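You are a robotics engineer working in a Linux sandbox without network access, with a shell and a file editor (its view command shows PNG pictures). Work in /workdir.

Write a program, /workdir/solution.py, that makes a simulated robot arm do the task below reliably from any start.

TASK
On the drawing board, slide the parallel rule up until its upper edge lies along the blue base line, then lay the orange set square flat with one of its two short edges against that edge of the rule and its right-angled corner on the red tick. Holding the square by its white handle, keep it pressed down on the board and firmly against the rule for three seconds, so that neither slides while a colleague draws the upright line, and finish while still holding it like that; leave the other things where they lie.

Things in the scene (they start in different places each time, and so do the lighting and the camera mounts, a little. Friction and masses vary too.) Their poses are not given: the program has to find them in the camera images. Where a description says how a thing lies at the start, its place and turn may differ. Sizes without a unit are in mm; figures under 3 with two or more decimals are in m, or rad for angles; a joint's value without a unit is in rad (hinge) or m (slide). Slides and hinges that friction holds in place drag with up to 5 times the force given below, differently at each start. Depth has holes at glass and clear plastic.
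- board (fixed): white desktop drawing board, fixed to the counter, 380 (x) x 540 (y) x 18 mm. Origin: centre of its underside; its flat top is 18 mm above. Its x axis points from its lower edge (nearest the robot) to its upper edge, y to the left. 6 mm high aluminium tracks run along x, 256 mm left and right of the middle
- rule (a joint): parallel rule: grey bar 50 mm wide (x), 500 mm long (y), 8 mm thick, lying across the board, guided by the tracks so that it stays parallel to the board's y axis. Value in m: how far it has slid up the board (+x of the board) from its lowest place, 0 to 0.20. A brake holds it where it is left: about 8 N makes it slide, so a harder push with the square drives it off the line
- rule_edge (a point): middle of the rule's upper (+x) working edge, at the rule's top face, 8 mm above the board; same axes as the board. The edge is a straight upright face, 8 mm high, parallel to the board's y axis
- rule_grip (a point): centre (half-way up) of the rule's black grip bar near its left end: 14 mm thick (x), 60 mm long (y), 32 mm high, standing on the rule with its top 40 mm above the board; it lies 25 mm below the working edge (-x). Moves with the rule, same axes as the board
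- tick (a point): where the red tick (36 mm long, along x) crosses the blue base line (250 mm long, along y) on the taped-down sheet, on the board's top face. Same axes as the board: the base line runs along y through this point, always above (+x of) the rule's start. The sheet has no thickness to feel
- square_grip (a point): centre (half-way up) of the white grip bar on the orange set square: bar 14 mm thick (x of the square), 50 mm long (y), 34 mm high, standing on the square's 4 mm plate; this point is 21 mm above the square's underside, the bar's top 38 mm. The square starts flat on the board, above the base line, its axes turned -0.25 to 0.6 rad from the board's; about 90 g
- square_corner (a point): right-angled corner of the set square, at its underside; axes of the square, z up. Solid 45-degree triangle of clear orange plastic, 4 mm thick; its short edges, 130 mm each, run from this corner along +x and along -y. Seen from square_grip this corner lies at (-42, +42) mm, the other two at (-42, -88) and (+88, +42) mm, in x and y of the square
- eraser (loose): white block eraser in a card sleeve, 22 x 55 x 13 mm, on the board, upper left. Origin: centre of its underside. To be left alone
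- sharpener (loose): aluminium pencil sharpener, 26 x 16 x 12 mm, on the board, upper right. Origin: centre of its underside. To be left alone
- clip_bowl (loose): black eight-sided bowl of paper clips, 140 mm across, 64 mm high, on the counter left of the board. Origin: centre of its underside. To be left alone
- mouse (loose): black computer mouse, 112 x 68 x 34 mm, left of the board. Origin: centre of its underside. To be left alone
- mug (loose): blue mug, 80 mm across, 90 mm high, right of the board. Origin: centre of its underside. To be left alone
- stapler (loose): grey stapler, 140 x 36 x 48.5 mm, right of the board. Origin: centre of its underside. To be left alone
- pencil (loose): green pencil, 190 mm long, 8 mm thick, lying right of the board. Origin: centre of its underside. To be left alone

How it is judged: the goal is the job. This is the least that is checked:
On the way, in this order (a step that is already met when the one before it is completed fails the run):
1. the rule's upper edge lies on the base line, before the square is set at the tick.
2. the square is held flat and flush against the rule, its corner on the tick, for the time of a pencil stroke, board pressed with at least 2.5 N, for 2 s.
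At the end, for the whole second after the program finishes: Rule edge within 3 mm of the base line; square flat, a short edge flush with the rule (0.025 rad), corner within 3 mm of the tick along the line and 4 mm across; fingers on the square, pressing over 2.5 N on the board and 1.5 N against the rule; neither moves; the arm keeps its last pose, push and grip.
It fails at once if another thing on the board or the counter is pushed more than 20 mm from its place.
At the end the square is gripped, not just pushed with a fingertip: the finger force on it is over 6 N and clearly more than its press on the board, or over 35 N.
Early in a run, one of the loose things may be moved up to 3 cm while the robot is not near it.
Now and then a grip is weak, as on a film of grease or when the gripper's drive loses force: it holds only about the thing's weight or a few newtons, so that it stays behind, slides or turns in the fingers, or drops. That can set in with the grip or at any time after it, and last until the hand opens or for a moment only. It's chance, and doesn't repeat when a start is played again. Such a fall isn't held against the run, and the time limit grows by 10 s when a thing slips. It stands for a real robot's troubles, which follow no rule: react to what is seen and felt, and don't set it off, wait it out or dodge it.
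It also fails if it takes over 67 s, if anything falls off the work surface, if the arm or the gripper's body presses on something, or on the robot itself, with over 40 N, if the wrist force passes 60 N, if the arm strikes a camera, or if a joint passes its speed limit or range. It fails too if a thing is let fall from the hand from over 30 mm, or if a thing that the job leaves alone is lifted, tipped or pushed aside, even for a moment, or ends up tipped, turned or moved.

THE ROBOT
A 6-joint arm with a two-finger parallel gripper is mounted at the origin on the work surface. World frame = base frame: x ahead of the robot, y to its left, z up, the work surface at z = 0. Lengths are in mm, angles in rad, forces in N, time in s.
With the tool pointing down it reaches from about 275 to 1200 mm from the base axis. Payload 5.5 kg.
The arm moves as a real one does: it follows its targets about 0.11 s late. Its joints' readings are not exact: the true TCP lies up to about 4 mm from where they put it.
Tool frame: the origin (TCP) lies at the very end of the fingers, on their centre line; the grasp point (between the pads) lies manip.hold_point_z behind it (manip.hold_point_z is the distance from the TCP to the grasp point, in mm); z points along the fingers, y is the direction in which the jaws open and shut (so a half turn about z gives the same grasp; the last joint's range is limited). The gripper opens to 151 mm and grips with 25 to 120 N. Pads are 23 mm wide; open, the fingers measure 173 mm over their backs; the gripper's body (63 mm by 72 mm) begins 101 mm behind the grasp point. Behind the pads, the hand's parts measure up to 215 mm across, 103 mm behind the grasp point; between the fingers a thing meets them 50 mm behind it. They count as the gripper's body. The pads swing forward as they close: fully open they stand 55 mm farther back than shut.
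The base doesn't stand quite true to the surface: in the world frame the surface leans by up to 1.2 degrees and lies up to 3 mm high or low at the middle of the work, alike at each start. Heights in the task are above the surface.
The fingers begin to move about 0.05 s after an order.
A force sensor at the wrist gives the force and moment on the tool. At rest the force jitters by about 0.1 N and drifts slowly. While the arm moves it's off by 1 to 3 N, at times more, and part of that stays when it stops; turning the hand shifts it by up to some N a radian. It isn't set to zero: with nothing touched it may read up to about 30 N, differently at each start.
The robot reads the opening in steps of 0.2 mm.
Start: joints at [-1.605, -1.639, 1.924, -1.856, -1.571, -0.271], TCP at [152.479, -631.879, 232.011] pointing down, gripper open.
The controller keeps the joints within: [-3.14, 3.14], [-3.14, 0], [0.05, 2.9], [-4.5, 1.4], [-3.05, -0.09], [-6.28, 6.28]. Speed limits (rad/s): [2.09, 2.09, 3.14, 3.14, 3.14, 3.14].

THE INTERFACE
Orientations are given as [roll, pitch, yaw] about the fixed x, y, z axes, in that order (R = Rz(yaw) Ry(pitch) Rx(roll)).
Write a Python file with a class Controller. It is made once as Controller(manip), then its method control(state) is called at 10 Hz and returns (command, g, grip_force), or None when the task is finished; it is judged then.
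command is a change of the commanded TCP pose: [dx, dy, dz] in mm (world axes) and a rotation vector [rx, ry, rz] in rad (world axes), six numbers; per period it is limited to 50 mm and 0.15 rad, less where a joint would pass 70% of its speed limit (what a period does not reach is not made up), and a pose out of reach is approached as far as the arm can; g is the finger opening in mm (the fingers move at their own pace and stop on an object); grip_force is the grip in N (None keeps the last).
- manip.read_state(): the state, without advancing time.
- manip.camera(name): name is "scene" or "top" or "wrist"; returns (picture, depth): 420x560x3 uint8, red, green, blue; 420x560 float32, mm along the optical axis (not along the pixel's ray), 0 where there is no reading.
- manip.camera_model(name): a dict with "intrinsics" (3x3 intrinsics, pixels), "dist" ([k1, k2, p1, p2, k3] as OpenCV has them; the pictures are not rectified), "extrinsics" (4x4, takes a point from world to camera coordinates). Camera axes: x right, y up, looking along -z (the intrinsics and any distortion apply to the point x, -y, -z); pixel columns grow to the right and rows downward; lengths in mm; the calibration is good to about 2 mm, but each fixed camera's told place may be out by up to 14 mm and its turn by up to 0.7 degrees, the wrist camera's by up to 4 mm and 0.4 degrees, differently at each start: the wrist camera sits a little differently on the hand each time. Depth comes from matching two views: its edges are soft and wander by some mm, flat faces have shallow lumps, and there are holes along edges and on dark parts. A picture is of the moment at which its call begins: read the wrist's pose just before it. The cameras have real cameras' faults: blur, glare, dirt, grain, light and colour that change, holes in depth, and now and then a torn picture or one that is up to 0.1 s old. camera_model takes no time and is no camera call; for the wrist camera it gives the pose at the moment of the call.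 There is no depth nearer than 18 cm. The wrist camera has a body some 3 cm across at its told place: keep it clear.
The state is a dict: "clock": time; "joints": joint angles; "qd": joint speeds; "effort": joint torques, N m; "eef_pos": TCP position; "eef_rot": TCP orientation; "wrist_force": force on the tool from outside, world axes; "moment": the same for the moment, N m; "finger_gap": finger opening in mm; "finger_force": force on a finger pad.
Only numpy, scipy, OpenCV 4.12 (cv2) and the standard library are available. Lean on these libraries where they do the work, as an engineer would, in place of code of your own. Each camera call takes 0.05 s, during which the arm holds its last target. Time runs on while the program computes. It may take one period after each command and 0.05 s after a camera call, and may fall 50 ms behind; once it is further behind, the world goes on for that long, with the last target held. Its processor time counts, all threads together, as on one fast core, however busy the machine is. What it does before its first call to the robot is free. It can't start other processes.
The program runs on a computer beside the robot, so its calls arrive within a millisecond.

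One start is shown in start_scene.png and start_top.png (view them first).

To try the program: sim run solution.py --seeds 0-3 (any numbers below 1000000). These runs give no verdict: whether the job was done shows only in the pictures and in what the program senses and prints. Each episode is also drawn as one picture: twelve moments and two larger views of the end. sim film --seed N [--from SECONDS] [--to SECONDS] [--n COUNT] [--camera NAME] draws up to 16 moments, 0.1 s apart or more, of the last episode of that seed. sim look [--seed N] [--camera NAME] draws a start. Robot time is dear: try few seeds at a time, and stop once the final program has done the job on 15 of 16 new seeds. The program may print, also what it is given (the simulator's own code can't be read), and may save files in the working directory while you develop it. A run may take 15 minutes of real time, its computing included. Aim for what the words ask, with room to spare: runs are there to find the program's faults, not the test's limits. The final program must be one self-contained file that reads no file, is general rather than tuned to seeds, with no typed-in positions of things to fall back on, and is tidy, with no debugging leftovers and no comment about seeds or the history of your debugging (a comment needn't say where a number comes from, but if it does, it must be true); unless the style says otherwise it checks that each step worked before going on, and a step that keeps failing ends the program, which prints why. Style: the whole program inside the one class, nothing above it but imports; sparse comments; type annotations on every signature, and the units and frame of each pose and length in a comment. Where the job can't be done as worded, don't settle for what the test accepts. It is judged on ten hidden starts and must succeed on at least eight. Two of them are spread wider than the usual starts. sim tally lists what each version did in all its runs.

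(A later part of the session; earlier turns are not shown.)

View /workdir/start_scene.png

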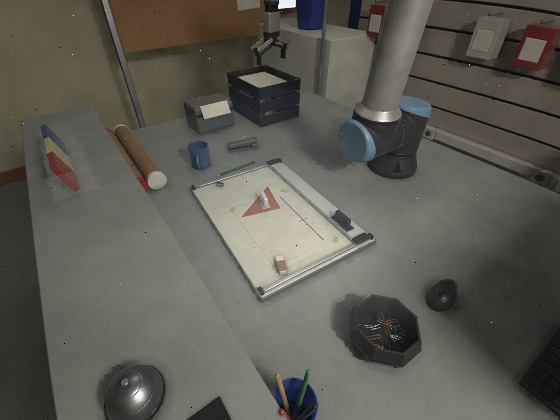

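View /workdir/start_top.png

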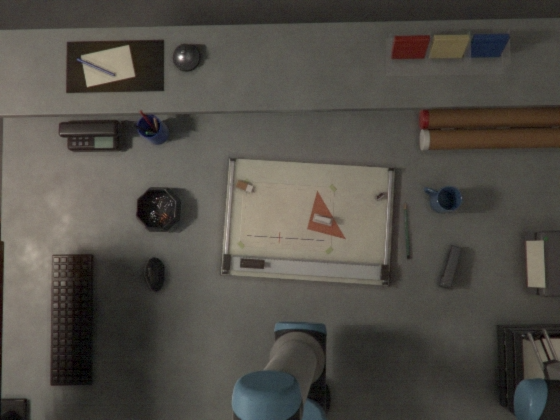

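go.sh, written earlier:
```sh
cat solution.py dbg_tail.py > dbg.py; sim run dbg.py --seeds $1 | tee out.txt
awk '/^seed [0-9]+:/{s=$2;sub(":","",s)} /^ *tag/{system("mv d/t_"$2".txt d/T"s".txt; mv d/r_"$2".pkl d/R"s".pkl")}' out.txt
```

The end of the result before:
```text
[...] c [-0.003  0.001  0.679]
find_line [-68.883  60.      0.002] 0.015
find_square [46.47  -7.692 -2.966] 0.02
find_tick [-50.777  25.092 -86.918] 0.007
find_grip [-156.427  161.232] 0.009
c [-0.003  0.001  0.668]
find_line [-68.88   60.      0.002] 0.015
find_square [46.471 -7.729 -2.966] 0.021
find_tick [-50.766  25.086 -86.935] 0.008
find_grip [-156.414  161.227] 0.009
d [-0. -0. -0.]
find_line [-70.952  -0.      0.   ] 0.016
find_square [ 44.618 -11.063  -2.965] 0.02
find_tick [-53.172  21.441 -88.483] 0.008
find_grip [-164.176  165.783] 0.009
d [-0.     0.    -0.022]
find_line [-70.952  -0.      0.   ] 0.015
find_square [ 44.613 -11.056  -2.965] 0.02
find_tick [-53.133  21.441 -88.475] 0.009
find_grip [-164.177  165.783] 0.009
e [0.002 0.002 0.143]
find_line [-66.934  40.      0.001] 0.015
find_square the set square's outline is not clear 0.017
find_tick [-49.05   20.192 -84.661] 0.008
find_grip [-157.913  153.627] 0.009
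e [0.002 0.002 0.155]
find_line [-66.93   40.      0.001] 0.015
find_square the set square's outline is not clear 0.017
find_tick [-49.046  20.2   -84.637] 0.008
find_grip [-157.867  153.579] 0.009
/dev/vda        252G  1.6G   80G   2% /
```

```bash
cd /workdir; bash go.sh 2; awk 'NR>36' d/T2.txt | grep -v 'set_rule/move\|pick_square/move' | sed 's/set_square\///; s/set_rule\///; s/tilt 0.0 0.0//' | cut -c1-170 | head -c 29000
```

```text
seed 2: ran (28.89 s, 0.14 s of it while the program computed)
  peaks (forces smoothed over 0.04 s; joint_speed as a share of its limit): {'wrist_N': 25.18, 'joint_speed': 0.54}
  printed:
    Trying again: the grip is lost or weak
    Trying again: the rule is -18.0 mm off the line
    Trying again: the grip is lost or weak
    Trying again: the rule is -18.0 mm off the line
    Trying again: the grip is lost or weak
    Trying again: the rule is -18.0 mm off the line
    Trying again: the grip is lost or weak
    Trying again: the rule is -18.0 mm off the line
    Stopped: the rule could not be set on the base line
    tag 295551 27.54  cmd -69.06 85.52 70.00 tilt 0.0 0.0 yaw -1.571 at -69.09 85.50 70.02 F -0.4 0.3 -0.1 M -0.01 0.00 -0.00 gap 44.0 ff 0
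seed 2 drawn, picture: /workdir/pics/film_5_2.png
1 run
  #3 find_frame [600.     85.     12.041  -0.023  -0.008  -0.102] plane [  9.03 -22.55  -5.96]
3.39 clear_the_line/move cmd -58.17 -29.28 194.41 tilt 16.8 7.1 yaw 0.017 at -57.60 -30.72 195.87 F -0.1 -0.9 -6.1 M 0.08 -0.01 -0.00 gap 44.0 ff 0
3.54 clear_the_line/move cmd -59.39 -26.43 191.47 tilt 5.6 2.4 yaw 0.006 at -57.62 -30.50 195.69 F 0.3 -1.1 -5.8 M 0.04 -0.03 0.01 gap 44.0 ff 0
3.64 clear_the_line/move cmd -60.00 -25.00 190.00  yaw 0.000 at -58.14 -29.19 194.31 F -0.1 -1.5 -5.5 M 0.03 -0.04 0.00 gap 44.0 ff 0
3.74 clear_the_line/wait cmd -60.00 -25.00 190.00  yaw 0.000 at -59.22 -26.89 191.91 F -0.4 -0.7 -6.4 M 0.17 0.04 0.00 gap 44.0 ff 0
3.84 clear_the_line/wait cmd -60.00 -25.00 190.00  yaw 0.000 at -59.91 -25.42 190.40 F -0.8 -0.0 -6.0 M 0.22 0.04 -0.00 gap 44.0 ff 0
  #4 find_line [-71.023  -0.      0.   ] plane [-0.28  0.04  0.06]
  #4 find_square [ 44.544 -11.407  -2.966] plane [-0.28  0.04  0.06]
3.94 clear_the_line/look cmd -60.00 -25.00 190.00  yaw 0.000 at -60.05 -25.02 190.05 F 0.1 -0.3 -5.9 M 0.17 0.02 -0.00 gap 44.0 ff 0
  #5 find_line [-70.977 -20.      0.   ] plane [-0.29 -0.27  0.04]
  #5 find_square [ 44.517 -11.388  -2.966] plane [-0.29 -0.27  0.04]
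4.09 clear_the_line/look cmd -60.00 -25.00 190.00  yaw 0.000 at -60.04 -25.00 190.01 F -0.1 -0.8 -5.9 M 0.15 0.02 -0.01 gap 44.0 ff 0
  #6 find_line [-70.973 -20.      0.   ] plane [-0.17 -0.21  0.06]
  #6 find_square [ 44.491 -11.423  -2.966] plane [-0.17 -0.21  0.06]
  #7 find_tick [-53.183  21.203 -88.821] plane [-0.33 -0.05  0.08]
  #7 find_grip [-161.854  157.826] plane [-0.33 -0.05  0.08]
4.24 clear_the_line/look cmd -60.00 -25.00 190.00  yaw 0.000 at -60.04 -25.01 190.01 F -0.2 -0.8 -6.2 M 0.15 0.02 -0.00 gap 44.0 ff 0
  #8 find_tick [-53.236  21.198 -88.828] plane [-0.29 -0.26  0.03]
  #8 find_grip [-161.897  157.909] plane [-0.29 -0.26  0.03]
6.09 wait cmd -161.90 197.91 70.00  yaw -1.571 at -160.67 194.73 71.59 F -1.1 -1.1 -6.7 M 0.21 0.00 0.02 gap 44.0 ff 0
6.19 wait cmd -161.90 197.91 70.00  yaw -1.571 at -161.81 197.28 70.22 F -0.5 -1.4 -6.4 M 0.13 -0.04 0.03 gap 44.0 ff 0
  #9 find_grip [-156.891  156.752] plane [-2.35 -0.23  1.13]
6.29 look cmd -161.90 197.91 70.00  yaw -1.571 at -161.93 197.81 70.02 F -0.1 -1.8 -6.2 M 0.08 -0.07 0.03 gap 44.0 ff 0
  #10 find_grip [-156.85   156.756] plane [-2.37  0.07  1.1 ]
6.44 grasp/move cmd -161.27 192.76 67.50  yaw -1.571 at -161.92 197.88 70.03 F 0.0 -1.9 -6.2 M 0.06 -0.08 0.03 gap 44.0 ff 0
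6.59 grasp/move cmd -159.37 177.33 60.00  yaw -1.571 at -161.70 196.99 69.66 F -0.2 -1.2 -5.9 M 0.19 -0.06 0.03 gap 44.0 ff 0
6.69 grasp/move cmd -157.48 161.90 52.50  yaw -1.571 at -160.85 191.23 66.90 F -0.3 0.0 -6.2 M 0.34 -0.04 0.03 gap 44.0 ff 0
6.79 grasp/move cmd -156.85 156.76 50.00  yaw -1.571 at -159.24 178.19 60.51 F 0.4 -0.6 -6.3 M 0.12 -0.07 0.03 gap 44.0 ff 0
6.89 grasp cmd -156.85 156.76 49.50  yaw -1.571 at -157.92 164.81 53.87 F 0.0 0.0 0.0 M 0.00 0.00 0.00 gap 44.0 ff 0
6.99 grasp cmd -156.85 156.76 47.50  yaw -1.571 at -157.19 158.33 50.64 F -0.3 0.1 -0.3 M 0.08 -0.00 0.00 gap 44.0 ff 0
7.09 grasp cmd -156.85 156.76 43.50  yaw -1.571 at -156.89 156.93 49.38 F -0.5 1.2 0.1 M 0.21 -0.00 -0.00 gap 44.0 ff 0
7.19 grasp cmd -156.85 156.76 38.00  yaw -1.571 at -156.75 156.75 47.36 F -0.2 1.5 0.5 M 0.25 -0.00 0.01 gap 44.0 ff 0
7.29 grasp cmd -156.85 156.76 32.00  yaw -1.571 at -156.74 156.77 43.59 F -0.7 1.1 0.7 M 0.25 0.01 0.00 gap 44.0 ff 0
7.39 grasp cmd -156.85 156.76 26.50  yaw -1.571 at -156.77 156.75 38.36 F -0.8 1.5 0.0 M 0.25 0.01 -0.00 gap 44.0 ff 0
7.49 grasp cmd -156.85 156.76 22.50  yaw -1.571 at -156.82 156.70 32.56 F -0.3 1.5 0.2 M 0.26 0.01 0.00 gap 44.0 ff 0
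7.59 grasp cmd -156.85 156.76 20.50  yaw -1.571 at -156.89 156.72 27.24 F -0.2 1.3 0.4 M 0.25 0.02 -0.00 gap 44.0 ff 0
7.69 grasp cmd -156.85 156.76 20.00  yaw -1.571 at -156.98 156.68 23.15 F -0.7 1.3 -0.4 M 0.25 0.01 0.01 gap 44.0 ff 0
7.79 grasp cmd -156.85 156.76 20.00  yaw -1.571 at -156.99 156.69 20.93 F -0.7 1.7 -0.3 M 0.26 0.01 0.00 gap 44.0 ff 0
7.89 grasp cmd -156.85 156.76 20.00  yaw -1.571 at -156.95 156.70 20.16 F 0.0 0.0 0.0 M 0.00 0.00 0.00 gap 44.0 ff 0
7.99 grasp cmd -156.85 156.76 20.00  yaw -1.571 at -156.86 156.73 20.06 F -0.1 0.3 0.1 M 0.00 -0.00 0.00 gap 37.8 ff 0
8.09 grasp cmd -156.85 156.76 20.00  yaw -1.571 at -156.85 156.70 20.02 F -0.1 0.3 0.4 M 0.00 -0.01 -0.00 gap 24.4 ff 0
8.19 grasp cmd -156.85 156.76 20.00  yaw -1.571 at -156.83 156.72 20.04 F 0.3 0.4 0.0 M -0.01 -0.01 0.00 gap 21.0 ff 0
8.29 grasp cmd -156.85 156.76 20.00  yaw -1.571 at -156.85 156.70 20.02 F 0.1 0.5 0.3 M -0.01 -0.00 0.01 gap 18.2 ff 0
8.39 grasp cmd -156.82 156.77 19.98  yaw -1.571 at -156.49 156.77 20.21 F 6.4 0.4 -4.8 M 0.06 -2.20 0.03 gap 15.3 ff 3
8.49 grasp cmd -156.81 156.76 20.00  yaw -1.571 at -156.16 156.76 20.40 F 2.2 -1.5 4.7 M -0.62 -0.54 0.10 gap 12.9 ff 24
8.59 grasp cmd -156.79 156.75 20.02  yaw -1.571 at -156.16 156.75 20.43 F 3.3 -1.1 2.7 M -0.45 -1.06 0.08 gap 12.7 ff 25
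8.69 grasp cmd -156.80 156.73 20.12  yaw -1.571 at -155.53 156.80 21.15 F -3.0 -5.5 20.5 M -2.04 1.21 0.12 gap 7.9 ff 104
8.79 grasp cmd -156.82 156.70 20.22  yaw -1.571 at -155.49 156.79 21.20 F -2.2 -4.8 19.2 M -1.87 0.99 0.12 gap 7.9 ff 104
8.89 release/wait cmd -156.82 156.70 20.22  yaw -1.571 at -155.56 156.76 21.19 F -0.6 -3.9 15.8 M -1.53 0.36 0.11 gap 7.9 ff 103
8.99 release/wait cmd -156.82 156.70 20.22  yaw -1.571 at -156.24 156.70 20.54 F 4.3 0.8 -6.7 M 0.44 -1.83 0.04 gap 14.3 ff 2
9.09 release/wait cmd -156.82 156.70 20.22  yaw -1.571 at -156.79 156.66 20.25 F -0.1 -0.1 0.4 M 0.00 0.01 -0.00 gap 30.1 ff 0
9.19 release/move cmd -156.82 156.70 24.94  yaw -1.571 at -156.84 156.67 20.22 F 0.1 0.2 0.4 M -0.01 -0.00 0.00 gap 43.7 ff 0
9.29 release/move cmd -156.82 156.70 39.11  yaw -1.571 at -157.01 156.64 20.93 F 0.1 0.1 -0.6 M -0.00 0.01 0.01 gap 44.0 ff 0
9.39 release/move cmd -156.82 156.70 53.28  yaw -1.571 at -157.21 156.57 26.10 F 0.2 -0.1 -1.3 M -0.01 0.01 0.01 gap 44.0 ff 0
9.49 release/move cmd -156.82 156.70 58.00  yaw -1.571 at -157.02 156.64 38.10 F 0.3 0.0 -0.6 M 0.01 -0.02 0.00 gap 44.0 ff 0
10.39 wait cmd -70.97 81.20 70.00  yaw -1.571 at -74.32 84.29 69.63 F 0.6 -0.4 0.5 M -0.15 -0.18 0.00 gap 44.0 ff 0
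10.49 wait cmd -70.97 81.20 70.00  yaw -1.571 at -71.53 81.73 69.97 F 0.0 -0.3 -0.0 M -0.06 -0.09 0.01 gap 44.0 ff 0
  #11 find_tick [-51.143  25.431 -86.94 ] plane [-3.47  1.44  0.79]
10.59 look cmd -70.97 81.20 70.00  yaw -1.571 at -71.03 81.21 70.01 F -0.1 0.2 0.4 M -0.02 -0.01 -0.00 gap 44.0 ff 0
  #12 find_tick [-51.081  25.501 -87.088] plane [-3.45  1.74  0.8 ]
11.69 wait cmd -156.82 196.70 70.00  yaw -1.571 at -154.02 192.88 70.03 F -0.8 1.1 -0.0 M 0.18 0.14 0.00 gap 44.0 ff 0
11.79 wait cmd -156.82 196.70 70.00  yaw -1.571 at -156.35 195.99 70.02 F -0.1 0.8 0.7 M 0.08 0.07 0.01 gap 44.0 ff 0
  #13 find_grip [-157.393  156.48 ] plane [-2.79 -0.27  1.14]
11.89 look cmd -156.82 196.70 70.00  yaw -1.571 at -156.77 196.59 70.06 F 0.2 0.2 0.2 M 0.02 0.01 0.00 gap 44.0 ff 0
  #14 find_grip [-157.359  156.621] plane [-2.54 -0.15  1.13]
12.04 grasp/move cmd -156.88 191.69 67.50  yaw -1.571 at -156.83 196.68 70.03 F 0.2 -0.0 0.3 M 0.00 0.00 0.00 gap 44.0 ff 0
12.19 grasp/move cmd -157.09 176.66 60.00  yaw -1.571 at -156.74 195.81 69.66 F 0.4 0.9 0.9 M 0.12 0.00 -0.00 gap 44.0 ff 0
12.29 grasp/move cmd -157.29 161.63 52.50  yaw -1.571 at -156.68 190.20 66.90 F 0.2 1.5 0.9 M 0.26 0.00 0.00 gap 44.0 ff 0
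12.39 grasp/move cmd -157.36 156.62 50.00  yaw -1.571 at -156.83 177.48 60.54 F 0.1 0.9 0.6 M 0.05 -0.00 0.00 gap 44.0 ff 0
12.49 grasp cmd -157.36 156.62 49.50  yaw -1.571 at -157.34 164.44 53.86 F 0.0 0.0 0.0 M 0.00 0.00 0.00 gap 44.0 ff 0
12.59 grasp cmd -157.36 156.62 47.50  yaw -1.571 at -157.48 158.17 50.65 F -0.6 0.8 0.2 M 0.07 -0.02 0.01 gap 44.0 ff 0
12.69 grasp cmd -157.36 156.62 43.50  yaw -1.571 at -157.37 156.79 49.38 F -0.3 1.8 1.7 M 0.22 -0.03 0.01 gap 44.0 ff 0
12.79 grasp cmd -157.36 156.62 38.00  yaw -1.571 at -157.29 156.64 47.36 F -0.3 2.5 1.7 M 0.23 -0.03 0.00 gap 44.0 ff 0
12.89 grasp cmd -157.36 156.62 32.00  yaw -1.571 at -157.25 156.65 43.57 F -0.6 2.9 1.5 M 0.25 -0.02 -0.00 gap 44.0 ff 0
12.99 grasp cmd -157.36 156.62 26.50  yaw -1.571 at -157.27 156.63 38.37 F -0.1 2.1 1.5 M 0.24 -0.02 0.00 gap 44.0 ff 0
13.09 grasp cmd -157.36 156.62 22.50  yaw -1.571 at -157.34 156.61 32.57 F -0.3 2.4 1.2 M 0.23 -0.02 0.01 gap 44.0 ff 0
13.19 grasp cmd -157.36 156.62 20.50  yaw -1.571 at -157.40 156.57 27.19 F -0.1 1.7 0.6 M 0.24 -0.02 0.01 gap 44.0 ff 0
13.29 grasp cmd -157.36 156.62 20.00  yaw -1.571 at -157.50 156.55 23.15 F -0.2 2.7 1.0 M 0.23 -0.01 0.01 gap 44.0 ff 0
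13.39 grasp cmd -157.36 156.62 20.00  yaw -1.571 at -157.46 156.57 20.96 F -0.1 2.2 0.8 M 0.24 -0.01 0.01 gap 44.0 ff 0
13.49 grasp cmd -157.36 156.62 20.00  yaw -1.571 at -157.45 156.56 20.16 F 0.0 0.0 0.0 M 0.00 0.00 0.00 gap 44.0 ff 0
13.59 grasp cmd -157.36 156.62 20.00  yaw -1.571 at -157.41 156.59 20.02 F -0.3 -0.3 -0.2 M 0.00 -0.01 -0.01 gap 37.8 ff 0
13.69 grasp cmd -157.36 156.62 20.00  yaw -1.571 at -157.39 156.58 20.01 F -0.1 -0.0 0.1 M 0.00 -0.00 -0.00 gap 24.4 ff 0
13.79 grasp cmd -157.36 156.62 20.00  yaw -1.571 at -157.43 156.58 19.98 F -0.0 -0.2 -0.2 M 0.01 -0.00 0.00 gap 21.0 ff 0
13.89 grasp cmd -157.36 156.62 20.00  yaw -1.571 at -157.40 156.59 20.01 F -0.0 -0.1 -0.1 M -0.00 -0.01 -0.00 gap 18.2 ff 0
13.99 grasp cmd -157.33 156.62 19.97  yaw -1.571 at -156.91 156.59 20.26 F 6.4 0.4 -5.3 M 0.09 -2.34 0.02 gap 15.3 ff 3
14.09 grasp cmd -157.32 156.61 19.99  yaw -1.571 at -156.63 156.61 20.42 F 2.2 -1.7 4.4 M -0.62 -0.60 0.09 gap 12.9 ff 24
14.19 grasp cmd -157.30 156.61 20.01  yaw -1.571 at -156.65 156.59 20.42 F 3.1 -0.9 2.5 M -0.43 -1.09 0.09 gap 12.7 ff 25
14.29 grasp cmd -157.32 156.58 20.11  yaw -1.571 at -156.03 156.65 21.14 F -2.7 -5.3 19.9 M -2.02 1.19 0.11 gap 7.9 ff 104
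14.39 grasp cmd -157.33 156.56 20.20  yaw -1.571 at -156.06 156.63 21.15 F -2.1 -4.8 18.7 M -1.86 0.99 0.10 gap 7.9 ff 104
14.49 release/wait cmd -157.33 156.56 20.20  yaw -1.571 at -156.07 156.63 21.17 F -0.4 -3.8 15.6 M -1.54 0.37 0.11 gap 7.9 ff 104
14.59 release/wait cmd -157.33 156.56 20.20  yaw -1.571 at -156.71 156.60 20.57 F 4.7 1.3 -7.1 M 0.45 -1.83 0.03 gap 14.3 ff 2
14.69 release/wait cmd -157.33 156.56 20.20  yaw -1.571 at -157.34 156.53 20.22 F 0.3 0.3 -0.0 M 0.01 0.00 -0.00 gap 30.1 ff 0
14.79 release/move cmd -157.33 156.56 24.92  yaw -1.571 at -157.34 156.53 20.22 F 0.1 -0.1 -0.0 M -0.00 -0.00 -0.00 gap 43.7 ff 0
14.89 release/move cmd -157.33 156.56 39.10  yaw -1.571 at -157.51 156.48 20.93 F 0.1 0.4 -0.9 M 0.00 0.01 -0.00 gap 44.0 ff 0
14.99 release/move cmd -157.33 156.56 53.27  yaw -1.571 at -157.70 156.42 26.10 F -0.6 -0.3 -1.8 M -0.01 0.01 0.00 gap 44.0 ff 0
15.09 release/move cmd -157.33 156.56 58.00  yaw -1.571 at -157.50 156.47 38.11 F -1.1 0.5 -0.2 M 0.01 -0.02 0.00 gap 44.0 ff 0
15.99 wait cmd -69.08 85.50 70.00  yaw -1.571 at -72.50 88.41 69.63 F 0.9 -1.2 0.2 M -0.15 -0.19 -0.01 gap 44.0 ff 0
16.09 wait cmd -69.08 85.50 70.00  yaw -1.571 at -69.64 85.99 69.96 F 0.2 0.2 0.1 M -0.07 -0.07 -0.00 gap 44.0 ff 0
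  #15 find_tick [-51.1    25.496 -86.973] plane [-3.24  1.42  0.83]
16.19 look cmd -69.08 85.50 70.00  yaw -1.571 at -69.15 85.50 70.00 F 0.2 0.3 0.0 M -0.01 -0.01 -0.01 gap 44.0 ff 0
  #16 find_tick [-51.071  25.515 -87.041] plane [-3.48  1.5   0.83]
17.29 wait cmd -157.33 196.56 70.00  yaw -1.571 at -154.44 192.88 70.04 F -0.6 1.3 -0.1 M 0.17 0.14 0.00 gap 44.0 ff 0
17.39 wait cmd -157.33 196.56 70.00  yaw -1.571 at -156.86 195.89 70.04 F -0.3 0.6 -0.0 M 0.07 0.06 -0.00 gap 44.0 ff 0
  #17 find_grip [-157.857  156.863] plane [-2.44 -0.07  1.14]
17.49 look cmd -157.33 196.56 70.00  yaw -1.571 at -157.33 196.47 70.03 F 0.2 -0.0 -0.4 M 0.02 0.01 0.01 gap 44.0 ff 0
  #18 find_grip [-157.828  156.962] plane [-2.34 -0.22  1.15]
17.64 grasp/move cmd -157.39 191.61 67.50  yaw -1.571 at -157.38 196.53 70.01 F 0.1 -0.1 -0.3 M -0.00 -0.00 0.00 gap 44.0 ff 0
17.79 grasp/move cmd -157.58 176.76 60.00  yaw -1.571 at -157.23 195.67 69.65 F -0.1 0.5 0.3 M 0.12 -0.02 0.00 gap 44.0 ff 0
17.89 grasp/move cmd -157.77 161.91 52.50  yaw -1.571 at -157.16 190.11 66.91 F -0.1 1.4 0.5 M 0.26 -0.00 -0.00 gap 44.0 ff 0
17.99 grasp/move cmd -157.83 156.96 50.00  yaw -1.571 at -157.32 177.57 60.55 F -0.3 -0.0 0.4 M 0.05 -0.00 -0.00 gap 44.0 ff 0
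18.09 grasp cmd -157.83 156.96 49.50  yaw -1.571 at -157.81 164.71 53.87 F 0.0 0.0 0.0 M 0.00 0.00 0.00 gap 44.0 ff 0
18.19 grasp cmd -157.83 156.96 47.50  yaw -1.571 at -157.99 158.49 50.63 F 0.3 0.1 0.6 M 0.07 -0.01 -0.01 gap 44.0 ff 0
18.29 grasp cmd -157.83 156.96 43.50  yaw -1.571 at -157.87 157.13 49.39 F -0.1 1.3 1.4 M 0.20 -0.03 -0.00 gap 44.0 ff 0
18.39 grasp cmd -157.83 156.96 38.00  yaw -1.571 at -157.77 156.96 47.34 F -0.2 1.1 1.1 M 0.24 -0.04 0.00 gap 44.0 ff 0
18.49 grasp cmd -157.83 156.96 32.00  yaw -1.571 at -157.71 156.98 43.59 F -0.1 1.4 1.0 M 0.25 -0.03 0.00 gap 44.0 ff 0
18.59 grasp cmd -157.83 156.96 26.50  yaw -1.571 at -157.77 156.97 38.35 F -0.3 1.3 0.7 M 0.24 -0.03 0.00 gap 44.0 ff 0
18.69 grasp cmd -157.83 156.96 22.50  yaw -1.571 at -157.82 156.95 32.55 F 0.2 0.9 1.6 M 0.24 -0.02 0.00 gap 44.0 ff 0
18.79 grasp cmd -157.83 156.96 20.50  yaw -1.571 at -157.89 156.92 27.19 F 0.0 1.7 1.2 M 0.24 -0.02 0.00 gap 44.0 ff 0
18.89 grasp cmd -157.83 156.96 20.00  yaw -1.571 at -157.95 156.91 23.17 F -0.2 1.3 0.5 M 0.24 -0.02 0.00 gap 44.0 ff 0
18.99 grasp cmd -157.83 156.96 20.00  yaw -1.571 at -157.96 156.91 20.94 F -0.0 1.6 0.6 M 0.23 -0.04 0.00 gap 44.0 ff 0
19.09 grasp cmd -157.83 156.96 20.00  yaw -1.571 at -157.92 156.91 20.16 F 0.0 0.0 0.0 M 0.00 0.00 0.00 gap 44.0 ff 0
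19.19 grasp cmd -157.83 156.96 20.00  yaw -1.571 at -157.86 156.93 20.04 F 0.0 0.3 0.1 M 0.00 -0.01 -0.00 gap 37.8 ff 0
19.29 grasp cmd -157.83 156.96 20.00  yaw -1.571 at -157.85 156.96 20.04 F -0.1 0.2 0.3 M 0.00 0.00 0.00 gap 24.4 ff 0
19.39 grasp cmd -157.83 156.97 20.00  yaw -1.571 at -157.83 156.94 20.02 F 0.0 0.4 0.4 M 0.00 0.00 0.01 gap 21.0 ff 0
19.49 grasp cmd -157.83 156.97 20.00  yaw -1.571 at -157.82 156.94 20.04 F -0.3 0.3 0.1 M 0.00 -0.00 0.00 gap 18.2 ff 0
19.59 grasp cmd -157.80 156.97 19.98  yaw -1.571 at -157.46 156.94 20.23 F 5.8 0.1 -5.0 M 0.08 -2.27 0.03 gap 15.3 ff 3
19.69 grasp cmd -157.79 156.96 20.00  yaw -1.571 at -157.13 156.96 20.40 F 1.9 -1.6 4.6 M -0.62 -0.58 0.10 gap 12.9 ff 24
19.79 grasp cmd -157.77 156.96 20.02  yaw -1.571 at -157.16 156.96 20.41 F 3.1 -0.9 2.8 M -0.44 -1.10 0.09 gap 12.7 ff 25
19.89 grasp cmd -157.79 156.93 20.12  yaw -1.571 at -156.49 157.00 21.15 F -2.9 -5.3 20.1 M -2.04 1.19 0.12 gap 7.9 ff 104
19.99 grasp cmd -157.80 156.91 20.21  yaw -1.571 at -156.51 156.97 21.15 F -2.1 -4.7 18.8 M -1.87 0.98 0.12 gap 7.9 ff 104
20.09 release/wait cmd -157.80 156.91 20.21  yaw -1.571 at -156.52 156.98 21.20 F -0.6 -3.9 15.7 M -1.54 0.34 0.12 gap 7.9 ff 103
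20.19 release/wait cmd -157.80 156.91 20.21  yaw -1.571 at -157.24 156.92 20.53 F 5.1 1.0 -7.2 M 0.45 -1.84 0.04 gap 14.3 ff 2
20.29 release/wait cmd -157.80 156.91 20.21  yaw -1.571 at -157.81 156.88 20.22 F -0.1 0.1 0.2 M -0.00 0.00 -0.00 gap 30.1 ff 0
20.39 release/move cmd -157.80 156.91 24.93  yaw -1.571 at -157.81 156.89 20.24 F -0.0 0.4 0.0 M 0.00 -0.00 0.00 gap 43.7 ff 0
20.49 release/move cmd -157.80 156.91 39.11  yaw -1.571 at -157.96 156.86 20.98 F -0.0 0.6 -0.8 M -0.00 0.00 0.01 gap 44.0 ff 0
20.59 release/move cmd -157.80 156.91 53.28  yaw -1.571 at -158.22 156.78 26.06 F 0.1 0.3 -1.8 M -0.01 0.02 0.00 gap 44.0 ff 0
20.69 release/move cmd -157.80 156.91 58.00  yaw -1.571 at -157.99 156.81 38.09 F 0.8 1.0 -1.1 M 0.01 -0.02 0.01 gap 44.0 ff 0
21.59 wait cmd -69.07 85.52 70.00  yaw -1.571 at -72.55 88.45 69.62 F 0.7 -1.2 0.3 M -0.14 -0.20 -0.00 gap 44.0 ff 0
21.69 wait cmd -69.07 85.52 70.00  yaw -1.571 at -69.64 86.00 69.94 F 0.3 -0.2 0.5 M -0.07 -0.08 0.00 gap 44.0 ff 0
  #19 find_tick [-51.089  25.463 -86.991] plane [-3.5   1.41  0.82]
21.79 look cmd -69.07 85.52 70.00  yaw -1.571 at -69.18 85.53 69.97 F -0.0 0.2 0.3 M -0.01 -0.02 -0.00 gap 44.0 ff 0
  #20 find_tick [-51.063  25.525 -87.057] plane [-3.3   1.45  0.84]
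22.89 wait cmd -157.80 196.91 70.00  yaw -1.571 at -154.93 193.22 70.02 F -1.2 0.5 0.4 M 0.17 0.15 -0.00 gap 44.0 ff 0
22.99 wait cmd -157.80 196.91 70.00  yaw -1.571 at -157.37 196.22 69.99 F -0.5 0.4 -0.1 M 0.07 0.06 0.01 gap 44.0 ff 0
  #21 find_grip [-158.217  156.356] plane [-2.39 -0.16  1.13]
23.09 look cmd -157.80 196.91 70.00  yaw -1.571 at -157.77 196.82 70.05 F 0.1 0.2 0.3 M 0.01 0.01 0.01 gap 44.0 ff 0
  #22 find_grip [-158.274  156.444] plane [-2.37 -0.43  1.17]
23.24 grasp/move cmd -157.86 191.85 67.50  yaw -1.571 at -157.83 196.88 70.00 F -0.1 0.1 0.4 M -0.00 0.01 0.00 gap 44.0 ff 0
23.39 grasp/move cmd -158.04 176.68 60.00  yaw -1.571 at -157.70 196.00 69.63 F 0.2 1.2 0.7 M 0.13 -0.02 0.01 gap 44.0 ff 0
23.49 grasp/move cmd -158.22 161.50 52.50  yaw -1.571 at -157.67 190.30 66.86 F 0.1 1.7 1.3 M 0.28 0.01 -0.00 gap 44.0 ff 0
23.59 grasp/move cmd -158.27 156.44 50.00  yaw -1.571 at -157.83 177.51 60.52 F 1.2 0.8 1.2 M 0.06 -0.00 0.00 gap 44.0 ff 0
23.69 grasp cmd -158.27 156.44 49.50  yaw -1.571 at -158.28 164.34 53.86 F 0.0 0.0 0.0 M 0.00 0.00 0.00 gap 44.0 ff 0
23.79 grasp cmd -158.27 156.44 47.50  yaw -1.571 at -158.45 158.01 50.61 F -0.1 0.6 0.6 M 0.07 -0.01 -0.00 gap 44.0 ff 0
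23.89 grasp cmd -158.27 156.44 43.50  yaw -1.571 at -158.32 156.60 49.37 F 0.1 1.3 0.9 M 0.21 -0.02 0.00 gap 44.0 ff 0
23.99 grasp cmd -158.27 156.44 38.00  yaw -1.571 at -158.19 156.45 47.36 F -0.3 1.3 0.6 M 0.24 -0.02 0.01 gap 44.0 ff 0
24.09 grasp cmd -158.27 156.44 32.00  yaw -1.571 at -158.15 156.47 43.60 F -0.1 1.6 0.7 M 0.25 -0.02 0.01 gap 44.0 ff 0
24.19 grasp cmd -158.27 156.44 26.50  yaw -1.571 at -158.21 156.45 38.36 F 0.4 0.9 0.9 M 0.25 -0.03 0.00 gap 44.0 ff 0
24.29 grasp cmd -158.27 156.44 22.50  yaw -1.571 at -158.28 156.43 32.56 F -0.5 1.4 0.3 M 0.25 -0.02 0.01 gap 44.0 ff 0
24.39 grasp cmd -158.27 156.44 20.50  yaw -1.571 at -158.38 156.41 27.17 F -0.1 1.2 0.1 M 0.24 -0.01 0.01 gap 44.0 ff 0
24.49 grasp cmd -158.27 156.44 20.00  yaw -1.571 at -158.38 156.40 23.20 F 0.2 1.1 0.3 M 0.24 -0.01 0.00 gap 44.0 ff 0
24.59 grasp cmd -158.27 156.44 20.00  yaw -1.571 at -158.37 156.38 20.98 F 0.3 1.3 0.2 M 0.25 -0.02 0.01 gap 44.0 ff 0
24.69 grasp cmd -158.27 156.44 20.00  yaw -1.571 at -158.38 156.40 20.15 F 0.0 0.0 0.0 M 0.00 0.00 0.00 gap 44.0 ff 0
24.79 grasp cmd -158.27 156.44 20.00  yaw -1.571 at -158.32 156.42 20.05 F 0.0 0.1 0.0 M -0.00 0.00 0.00 gap 37.8 ff 0
24.89 grasp cmd -158.27 156.44 20.00  yaw -1.571 at -158.27 156.44 20.05 F 0.1 -0.1 -0.0 M -0.00 0.01 0.00 gap 24.4 ff 0
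24.99 grasp cmd -158.27 156.45 20.00  yaw -1.571 at -158.31 156.41 20.01 F -0.2 0.3 0.1 M -0.01 -0.00 0.01 gap 21.0 ff 0
25.09 grasp cmd -158.28 156.45 20.00  yaw -1.571 at -158.27 156.39 20.02 F -0.1 -0.1 0.3 M -0.01 0.00 0.00 gap 18.2 ff 0
25.19 grasp cmd -158.25 156.45 19.98  yaw -1.571 at -157.90 156.46 20.21 F 5.9 0.4 -5.1 M 0.05 -2.15 0.03 gap 15.3 ff 3
25.29 grasp cmd -158.24 156.44 20.00  yaw -1.571 at -157.62 156.44 20.38 F 1.7 -1.3 4.0 M -0.62 -0.52 0.09 gap 12.9 ff 24
25.39 grasp cmd -158.22 156.44 20.01  yaw -1.571 at -157.57 156.43 20.44 F 2.9 -0.7 2.3 M -0.44 -1.03 0.09 gap 12.7 ff 25
25.49 grasp cmd -158.24 156.41 20.11  yaw -1.571 at -156.97 156.50 21.12 F -3.2 -5.1 20.2 M -2.04 1.24 0.11 gap 7.9 ff 104
25.59 grasp cmd -158.25 156.39 20.20  yaw -1.571 at -156.96 156.48 21.17 F -2.7 -4.6 18.8 M -1.89 1.03 0.11 gap 7.9 ff 104
25.69 release/wait cmd -158.25 156.39 20.20  yaw -1.571 at -156.99 156.45 21.18 F -0.8 -3.8 15.6 M -1.56 0.38 0.11 gap 7.9 ff 104
25.79 release/wait cmd -158.25 156.39 20.20  yaw -1.571 at -157.64 156.36 20.54 F 4.4 0.8 -7.6 M 0.43 -1.82 0.04 gap 14.3 ff 2
25.89 release/wait cmd -158.25 156.39 20.20  yaw -1.571 at -158.26 156.33 20.22 F -0.0 0.5 -0.0 M -0.01 0.00 0.00 gap 30.1 ff 0
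25.99 release/move cmd -158.25 156.39 24.93  yaw -1.571 at -158.30 156.34 20.19 F 0.1 0.2 -0.2 M -0.01 -0.00 -0.00 gap 43.7 ff 0
26.09 release/move cmd -158.25 156.39 39.10  yaw -1.571 at -158.43 156.30 20.95 F -0.2 -0.1 -0.5 M -0.02 0.01 0.01 gap 44.0 ff 0
26.19 release/move cmd -158.25 156.39 53.28  yaw -1.571 at -158.63 156.25 26.10 F -0.5 0.1 -2.3 M -0.02 0.02 0.01 gap 44.0 ff 0
26.29 release/move cmd -158.25 156.39 58.00  yaw -1.571 at -158.46 156.30 38.08 F -0.5 0.3 -1.2 M -0.01 -0.02 -0.00 gap 44.0 ff 0
27.19 wait cmd -69.06 85.52 70.00  yaw -1.571 at -72.53 88.42 69.63 F 1.2 -0.7 -0.6 M -0.16 -0.19 0.01 gap 44.0 ff 0
27.29 wait cmd -69.06 85.52 70.00  yaw -1.571 at -69.65 86.01 69.96 F 0.1 -0.0 -0.2 M -0.07 -0.08 -0.00 gap 44.0 ff 0
  #23 find_tick [-51.117  25.451 -87.063] plane [-3.47  1.86  0.84]
27.39 look cmd -69.06 85.52 70.00  yaw -1.571 at -69.09 85.53 70.04 F -0.5 0.4 -0.4 M -0.01 -0.01 0.00 gap 44.0 ff 0
  #24 find_tick [-51.089  25.508 -87.067] plane [-3.58  1.13  0.84]
27.54  cmd -69.06 85.52 70.00  yaw -1.571 at -69.09 85.50 70.02 F -0.4 0.3 -0.1 M -0.01 0.00 -0.00 gap 44.0 ff 0
```

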